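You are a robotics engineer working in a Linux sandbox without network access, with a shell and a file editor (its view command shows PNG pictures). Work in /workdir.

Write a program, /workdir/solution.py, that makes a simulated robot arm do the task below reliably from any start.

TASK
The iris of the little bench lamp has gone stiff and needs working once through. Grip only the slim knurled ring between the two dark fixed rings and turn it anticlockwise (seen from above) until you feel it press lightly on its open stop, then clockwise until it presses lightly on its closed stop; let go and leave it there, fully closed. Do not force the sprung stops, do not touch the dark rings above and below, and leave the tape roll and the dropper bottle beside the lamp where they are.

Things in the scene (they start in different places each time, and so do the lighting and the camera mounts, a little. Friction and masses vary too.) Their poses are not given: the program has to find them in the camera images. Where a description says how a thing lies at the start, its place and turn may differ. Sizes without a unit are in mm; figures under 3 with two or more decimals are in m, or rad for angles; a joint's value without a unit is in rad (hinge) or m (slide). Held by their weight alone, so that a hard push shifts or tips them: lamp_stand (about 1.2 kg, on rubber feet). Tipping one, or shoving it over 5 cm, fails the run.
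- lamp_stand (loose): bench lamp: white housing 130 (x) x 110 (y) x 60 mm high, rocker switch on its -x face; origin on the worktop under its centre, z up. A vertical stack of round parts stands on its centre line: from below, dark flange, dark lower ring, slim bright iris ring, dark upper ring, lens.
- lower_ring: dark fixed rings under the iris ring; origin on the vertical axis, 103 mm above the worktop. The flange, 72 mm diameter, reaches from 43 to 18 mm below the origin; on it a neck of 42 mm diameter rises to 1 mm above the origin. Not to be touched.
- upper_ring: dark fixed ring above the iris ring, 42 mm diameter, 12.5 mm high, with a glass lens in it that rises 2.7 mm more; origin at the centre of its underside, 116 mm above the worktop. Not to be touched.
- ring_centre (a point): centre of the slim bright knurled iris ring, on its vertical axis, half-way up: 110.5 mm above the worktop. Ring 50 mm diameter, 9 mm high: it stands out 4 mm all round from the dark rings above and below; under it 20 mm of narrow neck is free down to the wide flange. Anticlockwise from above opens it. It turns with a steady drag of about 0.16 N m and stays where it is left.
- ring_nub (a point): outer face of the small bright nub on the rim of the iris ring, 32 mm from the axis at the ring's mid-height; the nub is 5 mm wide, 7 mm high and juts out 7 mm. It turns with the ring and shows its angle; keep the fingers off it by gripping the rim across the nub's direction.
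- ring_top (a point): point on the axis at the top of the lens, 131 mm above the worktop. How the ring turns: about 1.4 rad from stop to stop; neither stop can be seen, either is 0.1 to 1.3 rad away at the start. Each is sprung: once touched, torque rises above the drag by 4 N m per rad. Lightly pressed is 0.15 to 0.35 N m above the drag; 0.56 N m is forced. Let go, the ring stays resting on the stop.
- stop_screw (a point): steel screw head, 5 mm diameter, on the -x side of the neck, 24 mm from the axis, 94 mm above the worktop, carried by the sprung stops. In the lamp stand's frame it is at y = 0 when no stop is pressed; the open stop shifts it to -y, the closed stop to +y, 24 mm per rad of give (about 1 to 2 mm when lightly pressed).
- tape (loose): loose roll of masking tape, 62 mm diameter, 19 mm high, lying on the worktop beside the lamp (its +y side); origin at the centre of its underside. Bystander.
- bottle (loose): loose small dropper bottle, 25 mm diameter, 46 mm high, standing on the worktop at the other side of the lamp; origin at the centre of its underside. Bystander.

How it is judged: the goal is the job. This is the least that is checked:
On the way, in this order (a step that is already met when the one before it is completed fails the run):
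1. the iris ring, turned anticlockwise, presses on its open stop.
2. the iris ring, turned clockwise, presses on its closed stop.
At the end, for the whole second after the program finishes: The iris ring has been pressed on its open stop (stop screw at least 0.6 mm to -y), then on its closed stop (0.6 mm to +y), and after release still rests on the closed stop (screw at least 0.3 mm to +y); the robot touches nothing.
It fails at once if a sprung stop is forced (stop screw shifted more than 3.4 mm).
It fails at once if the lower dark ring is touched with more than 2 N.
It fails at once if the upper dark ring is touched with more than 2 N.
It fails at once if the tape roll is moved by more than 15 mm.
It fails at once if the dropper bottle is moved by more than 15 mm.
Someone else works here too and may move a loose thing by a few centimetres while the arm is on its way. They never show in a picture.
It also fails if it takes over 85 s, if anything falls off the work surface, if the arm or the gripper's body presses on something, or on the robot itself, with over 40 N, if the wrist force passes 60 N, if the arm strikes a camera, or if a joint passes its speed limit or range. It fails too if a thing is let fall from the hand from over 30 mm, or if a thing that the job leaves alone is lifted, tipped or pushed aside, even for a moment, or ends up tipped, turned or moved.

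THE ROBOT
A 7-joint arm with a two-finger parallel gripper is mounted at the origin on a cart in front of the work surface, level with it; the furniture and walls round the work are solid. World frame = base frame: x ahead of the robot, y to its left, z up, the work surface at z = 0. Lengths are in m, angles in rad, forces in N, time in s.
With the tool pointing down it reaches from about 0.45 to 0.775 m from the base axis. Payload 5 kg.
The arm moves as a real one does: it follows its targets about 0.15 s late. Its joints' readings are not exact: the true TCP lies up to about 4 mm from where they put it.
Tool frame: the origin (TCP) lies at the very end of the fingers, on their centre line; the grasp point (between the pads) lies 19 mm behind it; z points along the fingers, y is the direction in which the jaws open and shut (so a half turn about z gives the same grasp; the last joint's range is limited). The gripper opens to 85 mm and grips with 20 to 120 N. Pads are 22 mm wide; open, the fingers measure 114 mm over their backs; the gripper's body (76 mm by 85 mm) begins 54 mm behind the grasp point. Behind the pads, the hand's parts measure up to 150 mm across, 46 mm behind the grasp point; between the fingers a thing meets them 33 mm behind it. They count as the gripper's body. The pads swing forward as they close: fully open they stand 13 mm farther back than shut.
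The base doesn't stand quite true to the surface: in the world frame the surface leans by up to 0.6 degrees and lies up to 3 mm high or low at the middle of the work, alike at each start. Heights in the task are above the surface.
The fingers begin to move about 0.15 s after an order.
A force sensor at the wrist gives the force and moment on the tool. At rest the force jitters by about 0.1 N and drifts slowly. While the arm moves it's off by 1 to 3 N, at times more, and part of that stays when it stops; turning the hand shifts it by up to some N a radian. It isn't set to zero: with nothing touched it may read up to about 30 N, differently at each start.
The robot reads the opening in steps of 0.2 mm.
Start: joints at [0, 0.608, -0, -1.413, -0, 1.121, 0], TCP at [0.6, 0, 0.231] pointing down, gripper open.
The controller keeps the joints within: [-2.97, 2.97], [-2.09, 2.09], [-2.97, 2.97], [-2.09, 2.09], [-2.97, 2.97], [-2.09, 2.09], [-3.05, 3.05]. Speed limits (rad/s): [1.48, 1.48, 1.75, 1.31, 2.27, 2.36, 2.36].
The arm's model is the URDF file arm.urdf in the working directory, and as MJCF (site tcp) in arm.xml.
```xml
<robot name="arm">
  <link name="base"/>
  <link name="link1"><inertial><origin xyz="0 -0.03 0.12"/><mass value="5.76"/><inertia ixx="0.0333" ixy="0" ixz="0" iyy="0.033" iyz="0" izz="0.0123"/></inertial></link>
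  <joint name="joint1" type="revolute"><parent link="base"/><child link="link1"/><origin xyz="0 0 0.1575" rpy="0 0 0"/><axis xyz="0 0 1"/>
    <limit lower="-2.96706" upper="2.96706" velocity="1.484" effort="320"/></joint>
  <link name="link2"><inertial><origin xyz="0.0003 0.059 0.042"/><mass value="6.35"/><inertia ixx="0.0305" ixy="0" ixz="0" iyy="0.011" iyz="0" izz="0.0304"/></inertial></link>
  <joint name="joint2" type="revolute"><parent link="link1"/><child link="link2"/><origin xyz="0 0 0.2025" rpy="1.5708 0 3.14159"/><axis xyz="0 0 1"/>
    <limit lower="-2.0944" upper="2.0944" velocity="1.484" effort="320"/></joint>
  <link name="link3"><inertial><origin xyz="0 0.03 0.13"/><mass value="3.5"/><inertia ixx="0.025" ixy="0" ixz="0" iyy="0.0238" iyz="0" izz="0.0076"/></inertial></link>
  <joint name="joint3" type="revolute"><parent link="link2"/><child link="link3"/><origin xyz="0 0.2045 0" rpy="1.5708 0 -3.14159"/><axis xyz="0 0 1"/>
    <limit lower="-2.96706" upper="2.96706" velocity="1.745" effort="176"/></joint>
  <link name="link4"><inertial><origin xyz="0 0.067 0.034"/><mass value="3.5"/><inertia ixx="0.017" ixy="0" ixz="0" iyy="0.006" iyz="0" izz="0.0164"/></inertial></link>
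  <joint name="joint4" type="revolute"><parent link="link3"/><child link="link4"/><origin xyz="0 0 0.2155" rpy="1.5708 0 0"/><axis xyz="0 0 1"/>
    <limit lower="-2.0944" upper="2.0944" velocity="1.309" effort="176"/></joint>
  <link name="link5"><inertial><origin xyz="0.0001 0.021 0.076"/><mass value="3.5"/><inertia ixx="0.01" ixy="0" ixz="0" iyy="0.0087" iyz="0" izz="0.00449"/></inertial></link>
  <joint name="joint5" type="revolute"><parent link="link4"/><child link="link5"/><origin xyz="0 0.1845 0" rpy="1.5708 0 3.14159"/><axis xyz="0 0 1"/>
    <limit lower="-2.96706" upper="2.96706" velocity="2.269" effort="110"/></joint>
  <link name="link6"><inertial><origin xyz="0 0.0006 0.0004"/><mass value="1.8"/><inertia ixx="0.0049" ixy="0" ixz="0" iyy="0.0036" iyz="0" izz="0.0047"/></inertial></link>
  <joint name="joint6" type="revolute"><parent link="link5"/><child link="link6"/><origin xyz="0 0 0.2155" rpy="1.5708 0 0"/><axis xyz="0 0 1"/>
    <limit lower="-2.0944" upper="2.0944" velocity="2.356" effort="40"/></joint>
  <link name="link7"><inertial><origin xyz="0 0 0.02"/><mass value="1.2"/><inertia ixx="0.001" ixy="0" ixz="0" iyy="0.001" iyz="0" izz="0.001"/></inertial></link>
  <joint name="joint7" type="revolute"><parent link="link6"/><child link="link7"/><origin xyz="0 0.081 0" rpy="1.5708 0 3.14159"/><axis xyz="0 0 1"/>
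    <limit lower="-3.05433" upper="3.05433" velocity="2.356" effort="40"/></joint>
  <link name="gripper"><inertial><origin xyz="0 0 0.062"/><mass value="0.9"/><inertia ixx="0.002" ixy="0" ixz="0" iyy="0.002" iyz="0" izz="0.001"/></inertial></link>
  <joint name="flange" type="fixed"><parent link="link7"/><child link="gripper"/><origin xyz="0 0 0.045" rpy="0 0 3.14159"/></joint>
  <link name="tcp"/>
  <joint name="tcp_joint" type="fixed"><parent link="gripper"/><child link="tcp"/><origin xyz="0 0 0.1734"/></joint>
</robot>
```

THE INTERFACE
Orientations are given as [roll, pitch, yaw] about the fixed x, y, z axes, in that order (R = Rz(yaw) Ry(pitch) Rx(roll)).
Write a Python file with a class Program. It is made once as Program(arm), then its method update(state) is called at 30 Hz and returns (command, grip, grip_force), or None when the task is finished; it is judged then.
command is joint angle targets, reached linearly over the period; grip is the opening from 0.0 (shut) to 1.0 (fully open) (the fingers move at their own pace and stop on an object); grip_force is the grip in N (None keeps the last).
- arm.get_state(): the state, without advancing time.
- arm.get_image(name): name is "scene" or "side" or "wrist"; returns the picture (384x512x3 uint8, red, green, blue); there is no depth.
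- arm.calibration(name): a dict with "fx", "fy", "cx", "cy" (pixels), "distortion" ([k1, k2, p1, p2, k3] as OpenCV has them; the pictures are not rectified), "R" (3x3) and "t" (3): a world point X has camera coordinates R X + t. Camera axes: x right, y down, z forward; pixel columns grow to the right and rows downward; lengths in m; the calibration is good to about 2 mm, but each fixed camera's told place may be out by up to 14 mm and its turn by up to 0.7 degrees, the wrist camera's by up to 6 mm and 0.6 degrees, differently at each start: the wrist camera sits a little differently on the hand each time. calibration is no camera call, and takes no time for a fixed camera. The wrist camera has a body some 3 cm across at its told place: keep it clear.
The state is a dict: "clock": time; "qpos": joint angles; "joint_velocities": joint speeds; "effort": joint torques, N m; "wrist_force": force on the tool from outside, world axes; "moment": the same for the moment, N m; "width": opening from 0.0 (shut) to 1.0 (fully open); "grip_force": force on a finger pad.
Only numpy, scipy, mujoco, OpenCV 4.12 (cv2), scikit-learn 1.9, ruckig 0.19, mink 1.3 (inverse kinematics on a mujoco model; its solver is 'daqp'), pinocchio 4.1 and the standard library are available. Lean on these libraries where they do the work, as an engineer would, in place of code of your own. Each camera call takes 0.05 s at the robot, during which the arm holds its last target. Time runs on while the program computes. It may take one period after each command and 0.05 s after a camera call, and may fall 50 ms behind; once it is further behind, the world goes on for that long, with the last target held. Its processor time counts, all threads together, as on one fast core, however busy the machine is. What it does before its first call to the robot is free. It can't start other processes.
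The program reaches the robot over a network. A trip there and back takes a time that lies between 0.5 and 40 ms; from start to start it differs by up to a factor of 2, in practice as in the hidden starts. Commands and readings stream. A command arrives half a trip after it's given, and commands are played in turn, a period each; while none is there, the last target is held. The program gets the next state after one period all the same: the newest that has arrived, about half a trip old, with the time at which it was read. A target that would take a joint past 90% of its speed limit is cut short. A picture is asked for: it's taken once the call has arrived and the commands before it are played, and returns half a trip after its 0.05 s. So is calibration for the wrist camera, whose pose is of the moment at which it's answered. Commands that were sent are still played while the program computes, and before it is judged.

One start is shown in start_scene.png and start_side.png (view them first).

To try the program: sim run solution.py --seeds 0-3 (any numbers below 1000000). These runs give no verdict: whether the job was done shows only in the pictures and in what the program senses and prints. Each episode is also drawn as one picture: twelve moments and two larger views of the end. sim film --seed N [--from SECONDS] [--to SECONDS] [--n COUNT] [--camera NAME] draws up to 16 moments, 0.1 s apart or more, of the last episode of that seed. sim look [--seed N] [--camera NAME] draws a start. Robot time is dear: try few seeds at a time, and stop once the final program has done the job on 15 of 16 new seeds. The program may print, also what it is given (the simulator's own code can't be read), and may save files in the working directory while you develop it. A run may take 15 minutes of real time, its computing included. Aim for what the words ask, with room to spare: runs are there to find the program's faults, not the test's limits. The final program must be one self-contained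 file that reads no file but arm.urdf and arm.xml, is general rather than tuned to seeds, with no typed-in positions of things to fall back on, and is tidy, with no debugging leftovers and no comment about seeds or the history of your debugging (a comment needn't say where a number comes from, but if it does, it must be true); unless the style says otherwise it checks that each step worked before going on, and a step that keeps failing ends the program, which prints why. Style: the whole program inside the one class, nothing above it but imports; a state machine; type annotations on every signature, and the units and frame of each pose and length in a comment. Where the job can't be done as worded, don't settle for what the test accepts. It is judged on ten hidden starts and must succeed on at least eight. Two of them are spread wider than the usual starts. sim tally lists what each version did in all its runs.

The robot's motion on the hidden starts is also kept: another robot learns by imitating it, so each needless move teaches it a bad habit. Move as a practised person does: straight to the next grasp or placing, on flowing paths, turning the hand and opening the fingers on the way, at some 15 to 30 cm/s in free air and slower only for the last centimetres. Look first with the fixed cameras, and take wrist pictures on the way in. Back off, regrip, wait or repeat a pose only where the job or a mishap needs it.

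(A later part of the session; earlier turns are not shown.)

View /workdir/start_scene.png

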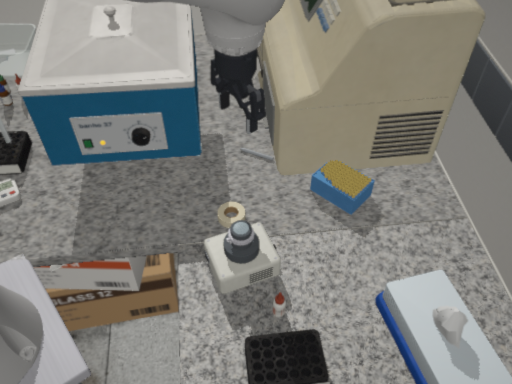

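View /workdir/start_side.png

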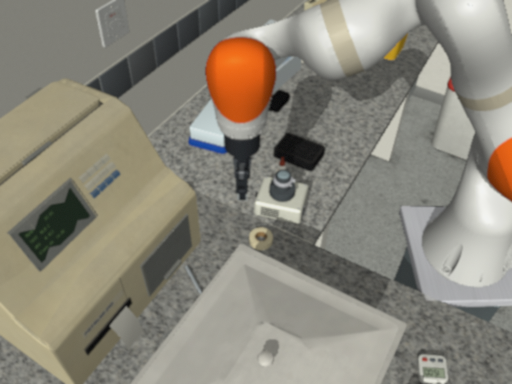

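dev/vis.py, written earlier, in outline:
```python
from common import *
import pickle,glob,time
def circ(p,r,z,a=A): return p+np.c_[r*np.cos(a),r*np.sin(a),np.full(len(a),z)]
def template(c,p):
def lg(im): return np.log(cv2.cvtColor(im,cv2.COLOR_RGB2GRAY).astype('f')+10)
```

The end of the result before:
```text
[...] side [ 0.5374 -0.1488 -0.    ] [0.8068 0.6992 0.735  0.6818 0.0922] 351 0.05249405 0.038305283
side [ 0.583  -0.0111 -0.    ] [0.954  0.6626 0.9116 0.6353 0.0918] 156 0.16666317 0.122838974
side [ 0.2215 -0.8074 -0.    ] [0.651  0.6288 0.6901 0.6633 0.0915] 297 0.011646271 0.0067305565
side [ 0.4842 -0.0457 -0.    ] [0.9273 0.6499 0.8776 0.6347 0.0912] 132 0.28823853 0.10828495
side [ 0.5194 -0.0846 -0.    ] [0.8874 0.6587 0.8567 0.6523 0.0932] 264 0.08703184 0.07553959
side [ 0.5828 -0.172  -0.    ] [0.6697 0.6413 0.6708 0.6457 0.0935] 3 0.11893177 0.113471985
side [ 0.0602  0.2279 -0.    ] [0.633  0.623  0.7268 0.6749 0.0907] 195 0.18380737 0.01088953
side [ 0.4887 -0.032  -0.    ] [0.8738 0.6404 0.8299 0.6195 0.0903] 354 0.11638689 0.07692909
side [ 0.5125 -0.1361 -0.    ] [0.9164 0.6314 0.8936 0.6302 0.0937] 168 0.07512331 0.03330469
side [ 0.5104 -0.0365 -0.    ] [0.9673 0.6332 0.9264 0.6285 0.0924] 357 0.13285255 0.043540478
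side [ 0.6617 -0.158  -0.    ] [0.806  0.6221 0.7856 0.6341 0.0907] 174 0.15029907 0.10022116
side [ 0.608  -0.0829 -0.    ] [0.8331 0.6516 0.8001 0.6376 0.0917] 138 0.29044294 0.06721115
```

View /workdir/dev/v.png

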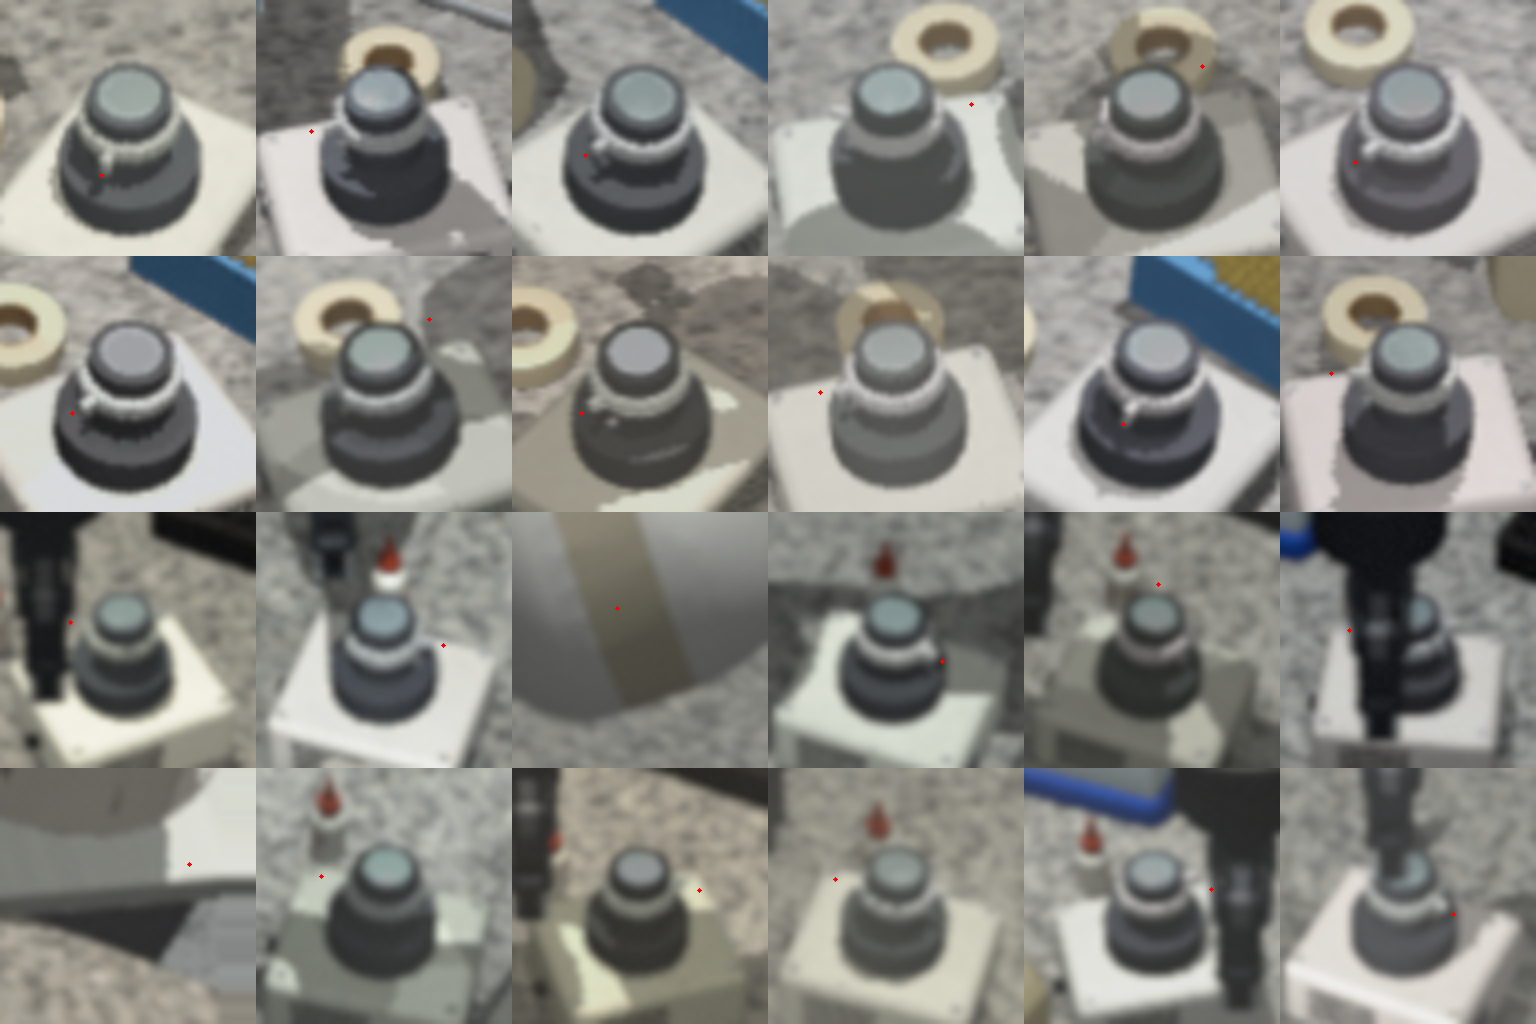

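```bash
cd /workdir/dev; cat > cal.py <<'E'
from vis import *
from scipy.optimize import least_squares
from scipy.spatial.transform import Rotation as Ro
from scipy.ndimage import map_coordinates
def edges(g,uv,n,reach):
    s=np.arange(-reach,reach+.01,.5); P=uv[:,None]+n[:,None]*s[:,None]
    I=map_coordinates(g,[P[...,1],P[...,0]],order=1,mode='nearest'); G=I[:,4:]-I[:,:-4]; s=s[2:-2]
    k=G[:,1:-1].argmax(1)+1;i=np.arange(len(k));a,b,c=G[i,k-1],G[i,k],G[i,k+1]
    return uv+n*(s[k]+.5*np.clip(.5*(a-c)/np.minimum(a-2*b+c,-1e-6),-1,1))[:,None],b>12
pics,_=pickle.load(open('p1.pkl','rb'));pics=pics[1:]
x,R=fk(pics[0][2]['qpos']);c0=pics[0][1];Rm=R.T@c0['R'].T;tm=R.T@(-c0['R'].T@c0['t']-x)
def cam(x,R,e):
    Rc=R@Ro.from_rotvec(e[3:6]).as_matrix()@Rm; return dict(c0,R=Rc.T,t=-Rc.T@(x+R@(tm+e[:3])))
obs=[];out=[]
C=[(.0155,.1295,-1,None),(.021,.1285,1,np.pi),(.036,.060,1,0)]
for im,c,st in pics:
    g=cv2.cvtColor(im,7).astype('f');p=np.array([.548,-.138,0]);p,s,_=match(lg(im),c,p);p,s,n=match(lg(im),c,p);print(p,s,n)
    o=-c['R'].T@c['t']-p;az=np.arctan2(o[1],o[0]);v=cv2.resize(im,None,fx=4,fy=4,interpolation=2)
    for j,(r,z,pol,mid) in enumerate(C):
        a=A if mid is None else az+mid+np.linspace(-1,1,24)
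        uv=proj(c,circ(p,r,z,a));t=proj(c,circ(p,r,z,a+.01))-uv;n=np.c_[-t[:,1],t[:,0]];n*=pol/np.linalg.norm(n,axis=1)[:,None]
        e,ok=edges(g,uv,n,6);obs.append((fk(st['qpos']),j,a[ok],e[ok],n[ok]))
        for q in e[ok]:cv2.circle(v,np.int32(q*4+2),1,(255,0,0),-1)
    out.append(v[540:1200,800:1380])
cv2.imwrite('v.png',np.vstack([np.hstack(out[i:i+3]) for i in (0,3)])[...,::-1])
def res(v):
    return np.concatenate([((proj(cam(*T,v),circ(v[6:9],v[9+2*j],v[10+2*j],a))-e)*n).sum(1) for T,j,a,e,n in obs]+[v[3:6]/.005,[(v[12]-.1285)*1e5]])
r=least_squares(res,np.r_[np.zeros(6),p,np.array(C)[:,:2].ravel().astype(float)],loss='soft_l1',f_scale=.3,x_scale=1e-3)
print(r.x*1000,np.median(abs(r.fun)))
c=cam(np.zeros(3),np.eye(3),r.x);im=np.median([p[0] for p in pics[:-1]],0).astype('u1');im=(255*(im/255)**.6).astype('u1')
v=cv2.resize(im,None,fx=5,fy=5,interpolation=2)
for s in (-1,1):
    P=np.array([[.011,s*.0425,-.0505],[.011,s*.0425,-.013],[-.011,s*.0425,-.013],[-.011,s*.0425,-.0505]])
    cv2.polylines(v,[np.int32(proj(c,P)*5+2.5)],True,(255,0,0))
    P=np.array([[.011,s*.0425,-.013],[.011,s*.05,-.013],[.011,s*.05,-.0505]])
    cv2.polylines(v,[np.int32(proj(c,P)*5+2.5)],False,(255,0,0))
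cv2.imwrite('v2.png',v[1150:,500:2300,::-1]);pickle.dump((c,r.x),open('true1.pkl','wb'))
E
python cal.py
```

View /workdir/dev/v.png

View /workdir/dev/v2.png

```text
[ 0.5448 -0.1378 -0.    ] 0.8575093150138855 0.35866404
[ 0.5448 -0.1381 -0.    ] 0.8424554467201233 0.31668216
[ 0.5447 -0.1383 -0.    ] 0.8402042388916016 0.2993031
[ 0.5425 -0.1424 -0.    ] 0.8154395222663879 0.35951704
[ 0.544  -0.1472 -0.    ] 0.8413452506065369 0.30194554
[ 0.5447 -0.1383 -0.    ] 0.8393834829330444 0.29747275
[ 0.5493 -0.137  -0.    ] 0.8696039915084839 0.29740193
[ 0.5534 -0.1394 -0.    ] 0.8424407839775085 0.3240682
[ 0.5535 -0.1394 -0.    ] 0.839022696018219 0.32694125
[   3.305     4.2568 -321.4463   -4.0127   -0.4843   -0.0114  548.7223 -143.1821  321.4089   15.1194  128.9316   20.3502  128.5      35.7869   63.9317] 0.17750164883578187
```

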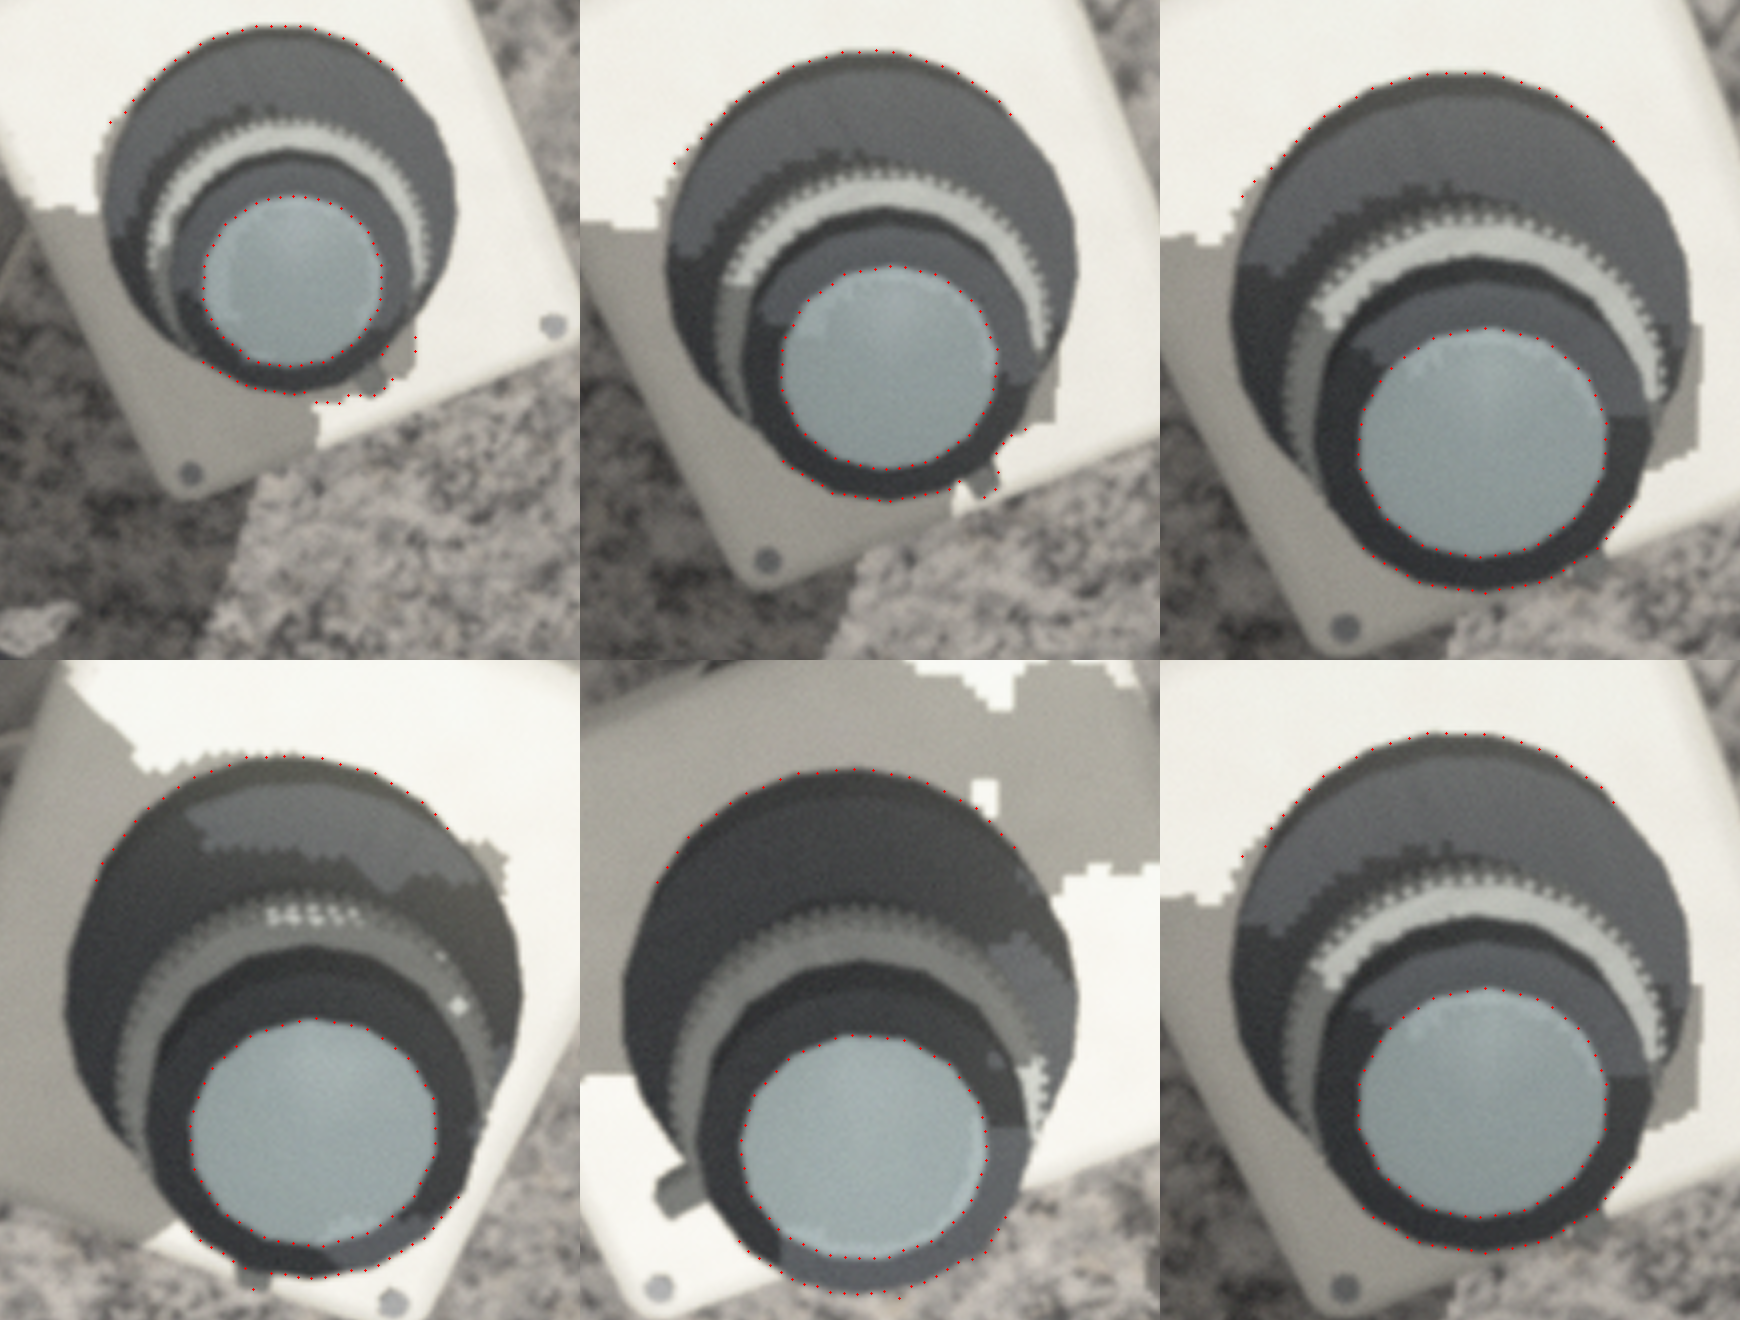

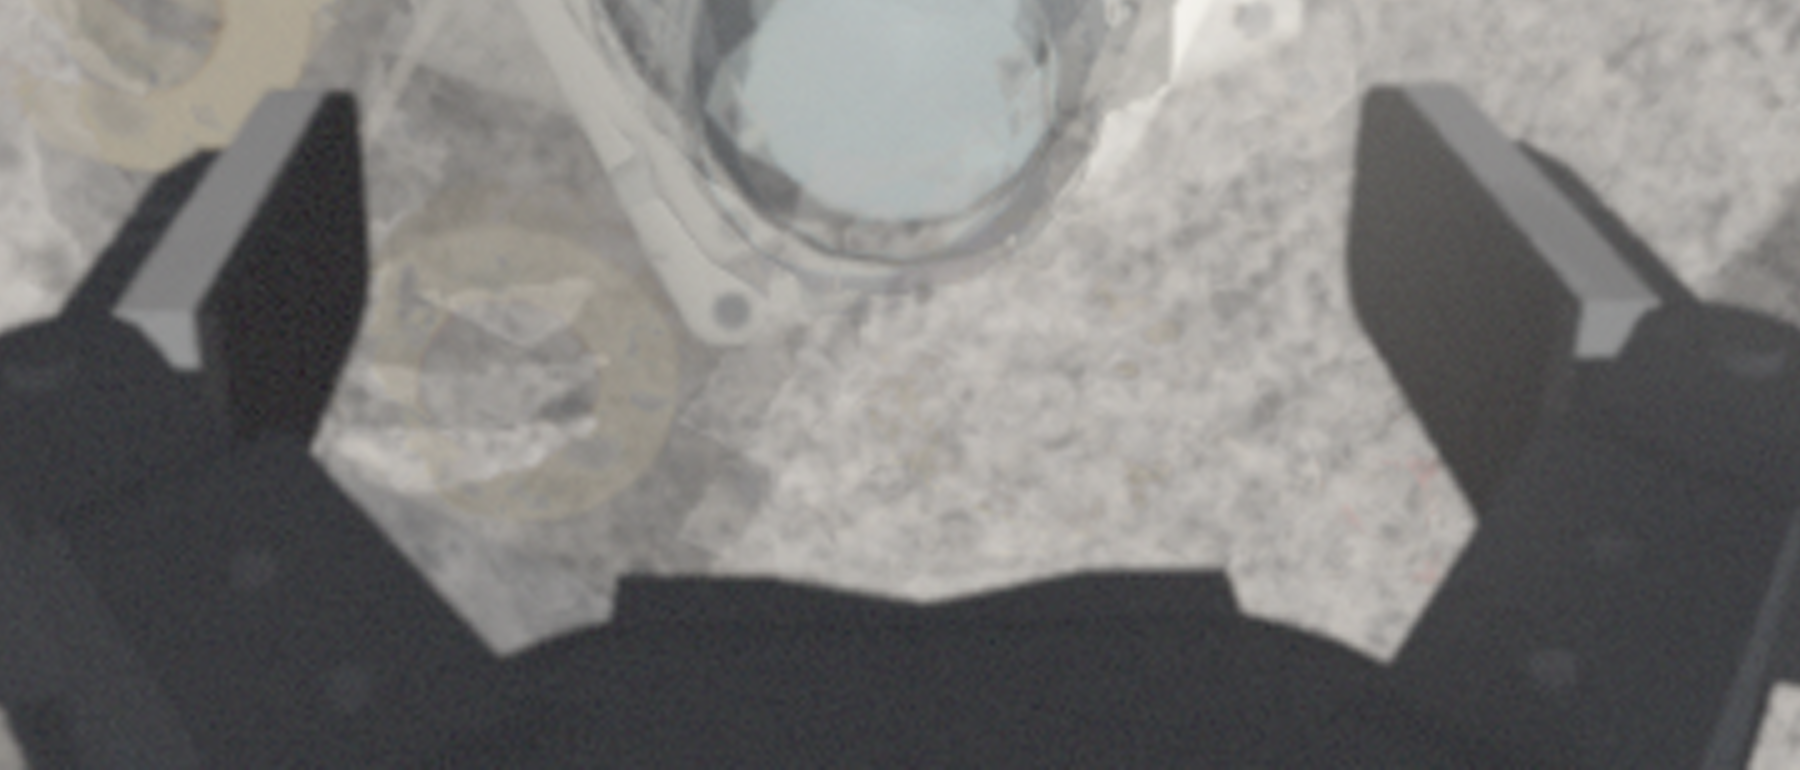

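```bash
cd /workdir/dev; cat > cal2.py <<'E'
exec(open('cal.py').read().split('def res(v)')[0])
# pad model parameters: half gap, tip z, back x, front x, front y, palm x
def padpts(w):
    hg,zt,xb,xf,yf=w;L=[]
    for s in (-1,1):
        for a,b in [((.008,s*hg,zt),(-.006,s*hg,zt)),((xb,s*hg,-.020),(xb,s*hg,-.036)),((xf,s*yf,-.046),(xf,s*yf,-.019))]:
            L.append(np.linspace(a,b,14)[::s])
    return L
w0=np.array([.0425,-.013,-.011,.011,.0435]);I3=(np.zeros(3),np.eye(3))
def padobs(g,e,w=w0,reach=5):
    c=cam(*I3,e);uv=[proj(c,l) for l in padpts(w)];t=np.vstack([np.gradient(u,axis=0) for u in uv]);n=np.c_[-t[:,1],t[:,0]];n/=np.linalg.norm(n,axis=1)[:,None]
    q,ok=edges(g,np.vstack(uv),n,reach);return q,n*ok[:,None]
e0=np.array([.0033,.0042,0,-.004,0,0])
im=np.median([p_[0] for p_ in pics[:-1]],0).astype('u1');q,nn=padobs(cv2.cvtColor(im,7).astype('f'),e0,reach=7)
def res(v):
    w=np.r_[w0[:2],v[15:18]]
    return np.concatenate([((proj(cam(*T,v),circ(v[6:9],v[9+2*j],v[10+2*j],a))-e)*n).sum(1) for T,j,a,e,n in obs]+[v[3:6]/.005,[(v[12]-.1285)*1e5,(v[16]-.011)*1e4],((proj(cam(*I3,v),np.vstack(padpts(w)))-q)*nn).sum(1)])
r=least_squares(res,np.r_[e0,p,np.array(C)[:,:2].ravel().astype(float),w0[2:]],loss='cauchy',f_scale=.4,x_scale=1e-3)
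print(r.x*1000,np.median(abs(r.fun)));print(r.fun[-84:].reshape(6,14).round(2))
c=cam(*I3,r.x);v=cv2.resize((255*(im/255)**.6).astype('u1'),None,fx=5,fy=5,interpolation=2)
for u in proj(c,np.vstack(padpts(np.r_[w0[:2],r.x[15:]]))):cv2.circle(v,np.int32(u*5+2.5),2,(255,0,0),-1)
cv2.imwrite('v2.png',v[1150:,500:2300,::-1])
E
python cal2.py | tail -9
```

View /workdir/dev/v2.png

```text
[ 0.5534 -0.1394 -0.    ] 0.8424407839775085 0.3240682
[ 0.5535 -0.1394 -0.    ] 0.839022696018219 0.32694125
[   2.4791    4.43      1.7307   -3.8379    1.0268    1.087   548.7002 -143.148    -0.5939   14.9835  128.9708   20.1529  128.5      35.4999   64.0494  -10.7224   11.0067   43.9479] 0.16909904181838478
[[ 0.47  0.37  0.09  0.13  0.1  -0.09  0.35  0.22  0.06  0.06 -0.03 -0.3  -0.37  0.1 ]
 [-4.03  0.19  0.09 -0.13  0.31 -0.05  0.07 -0.04  0.11  0.09 -0.11 -0.11  0.26  0.14]
 [ 0.4   0.1   0.07  0.13  0.14  0.17  0.07 -0.08  0.22 -0.01  0.08  0.06  0.1  -0.03]
 [ 0.02 -0.04 -0.11 -0.12  0.04 -0.23 -0.18  0.04  0.03 -0.01 -0.12 -0.16  0.1   0.07]
 [-0.2  -0.12 -0.05 -0.02  0.12 -0.01 -0.12 -0.05 -0.13 -0.02  0.08  0.02 -0.11  0.13]
 [-0.07 -0.07  0.02 -0.03 -0.23 -0.08 -0.14 -0.32 -0.05  0.02 -0.31 -0.13  0.01 -0.19]]
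```

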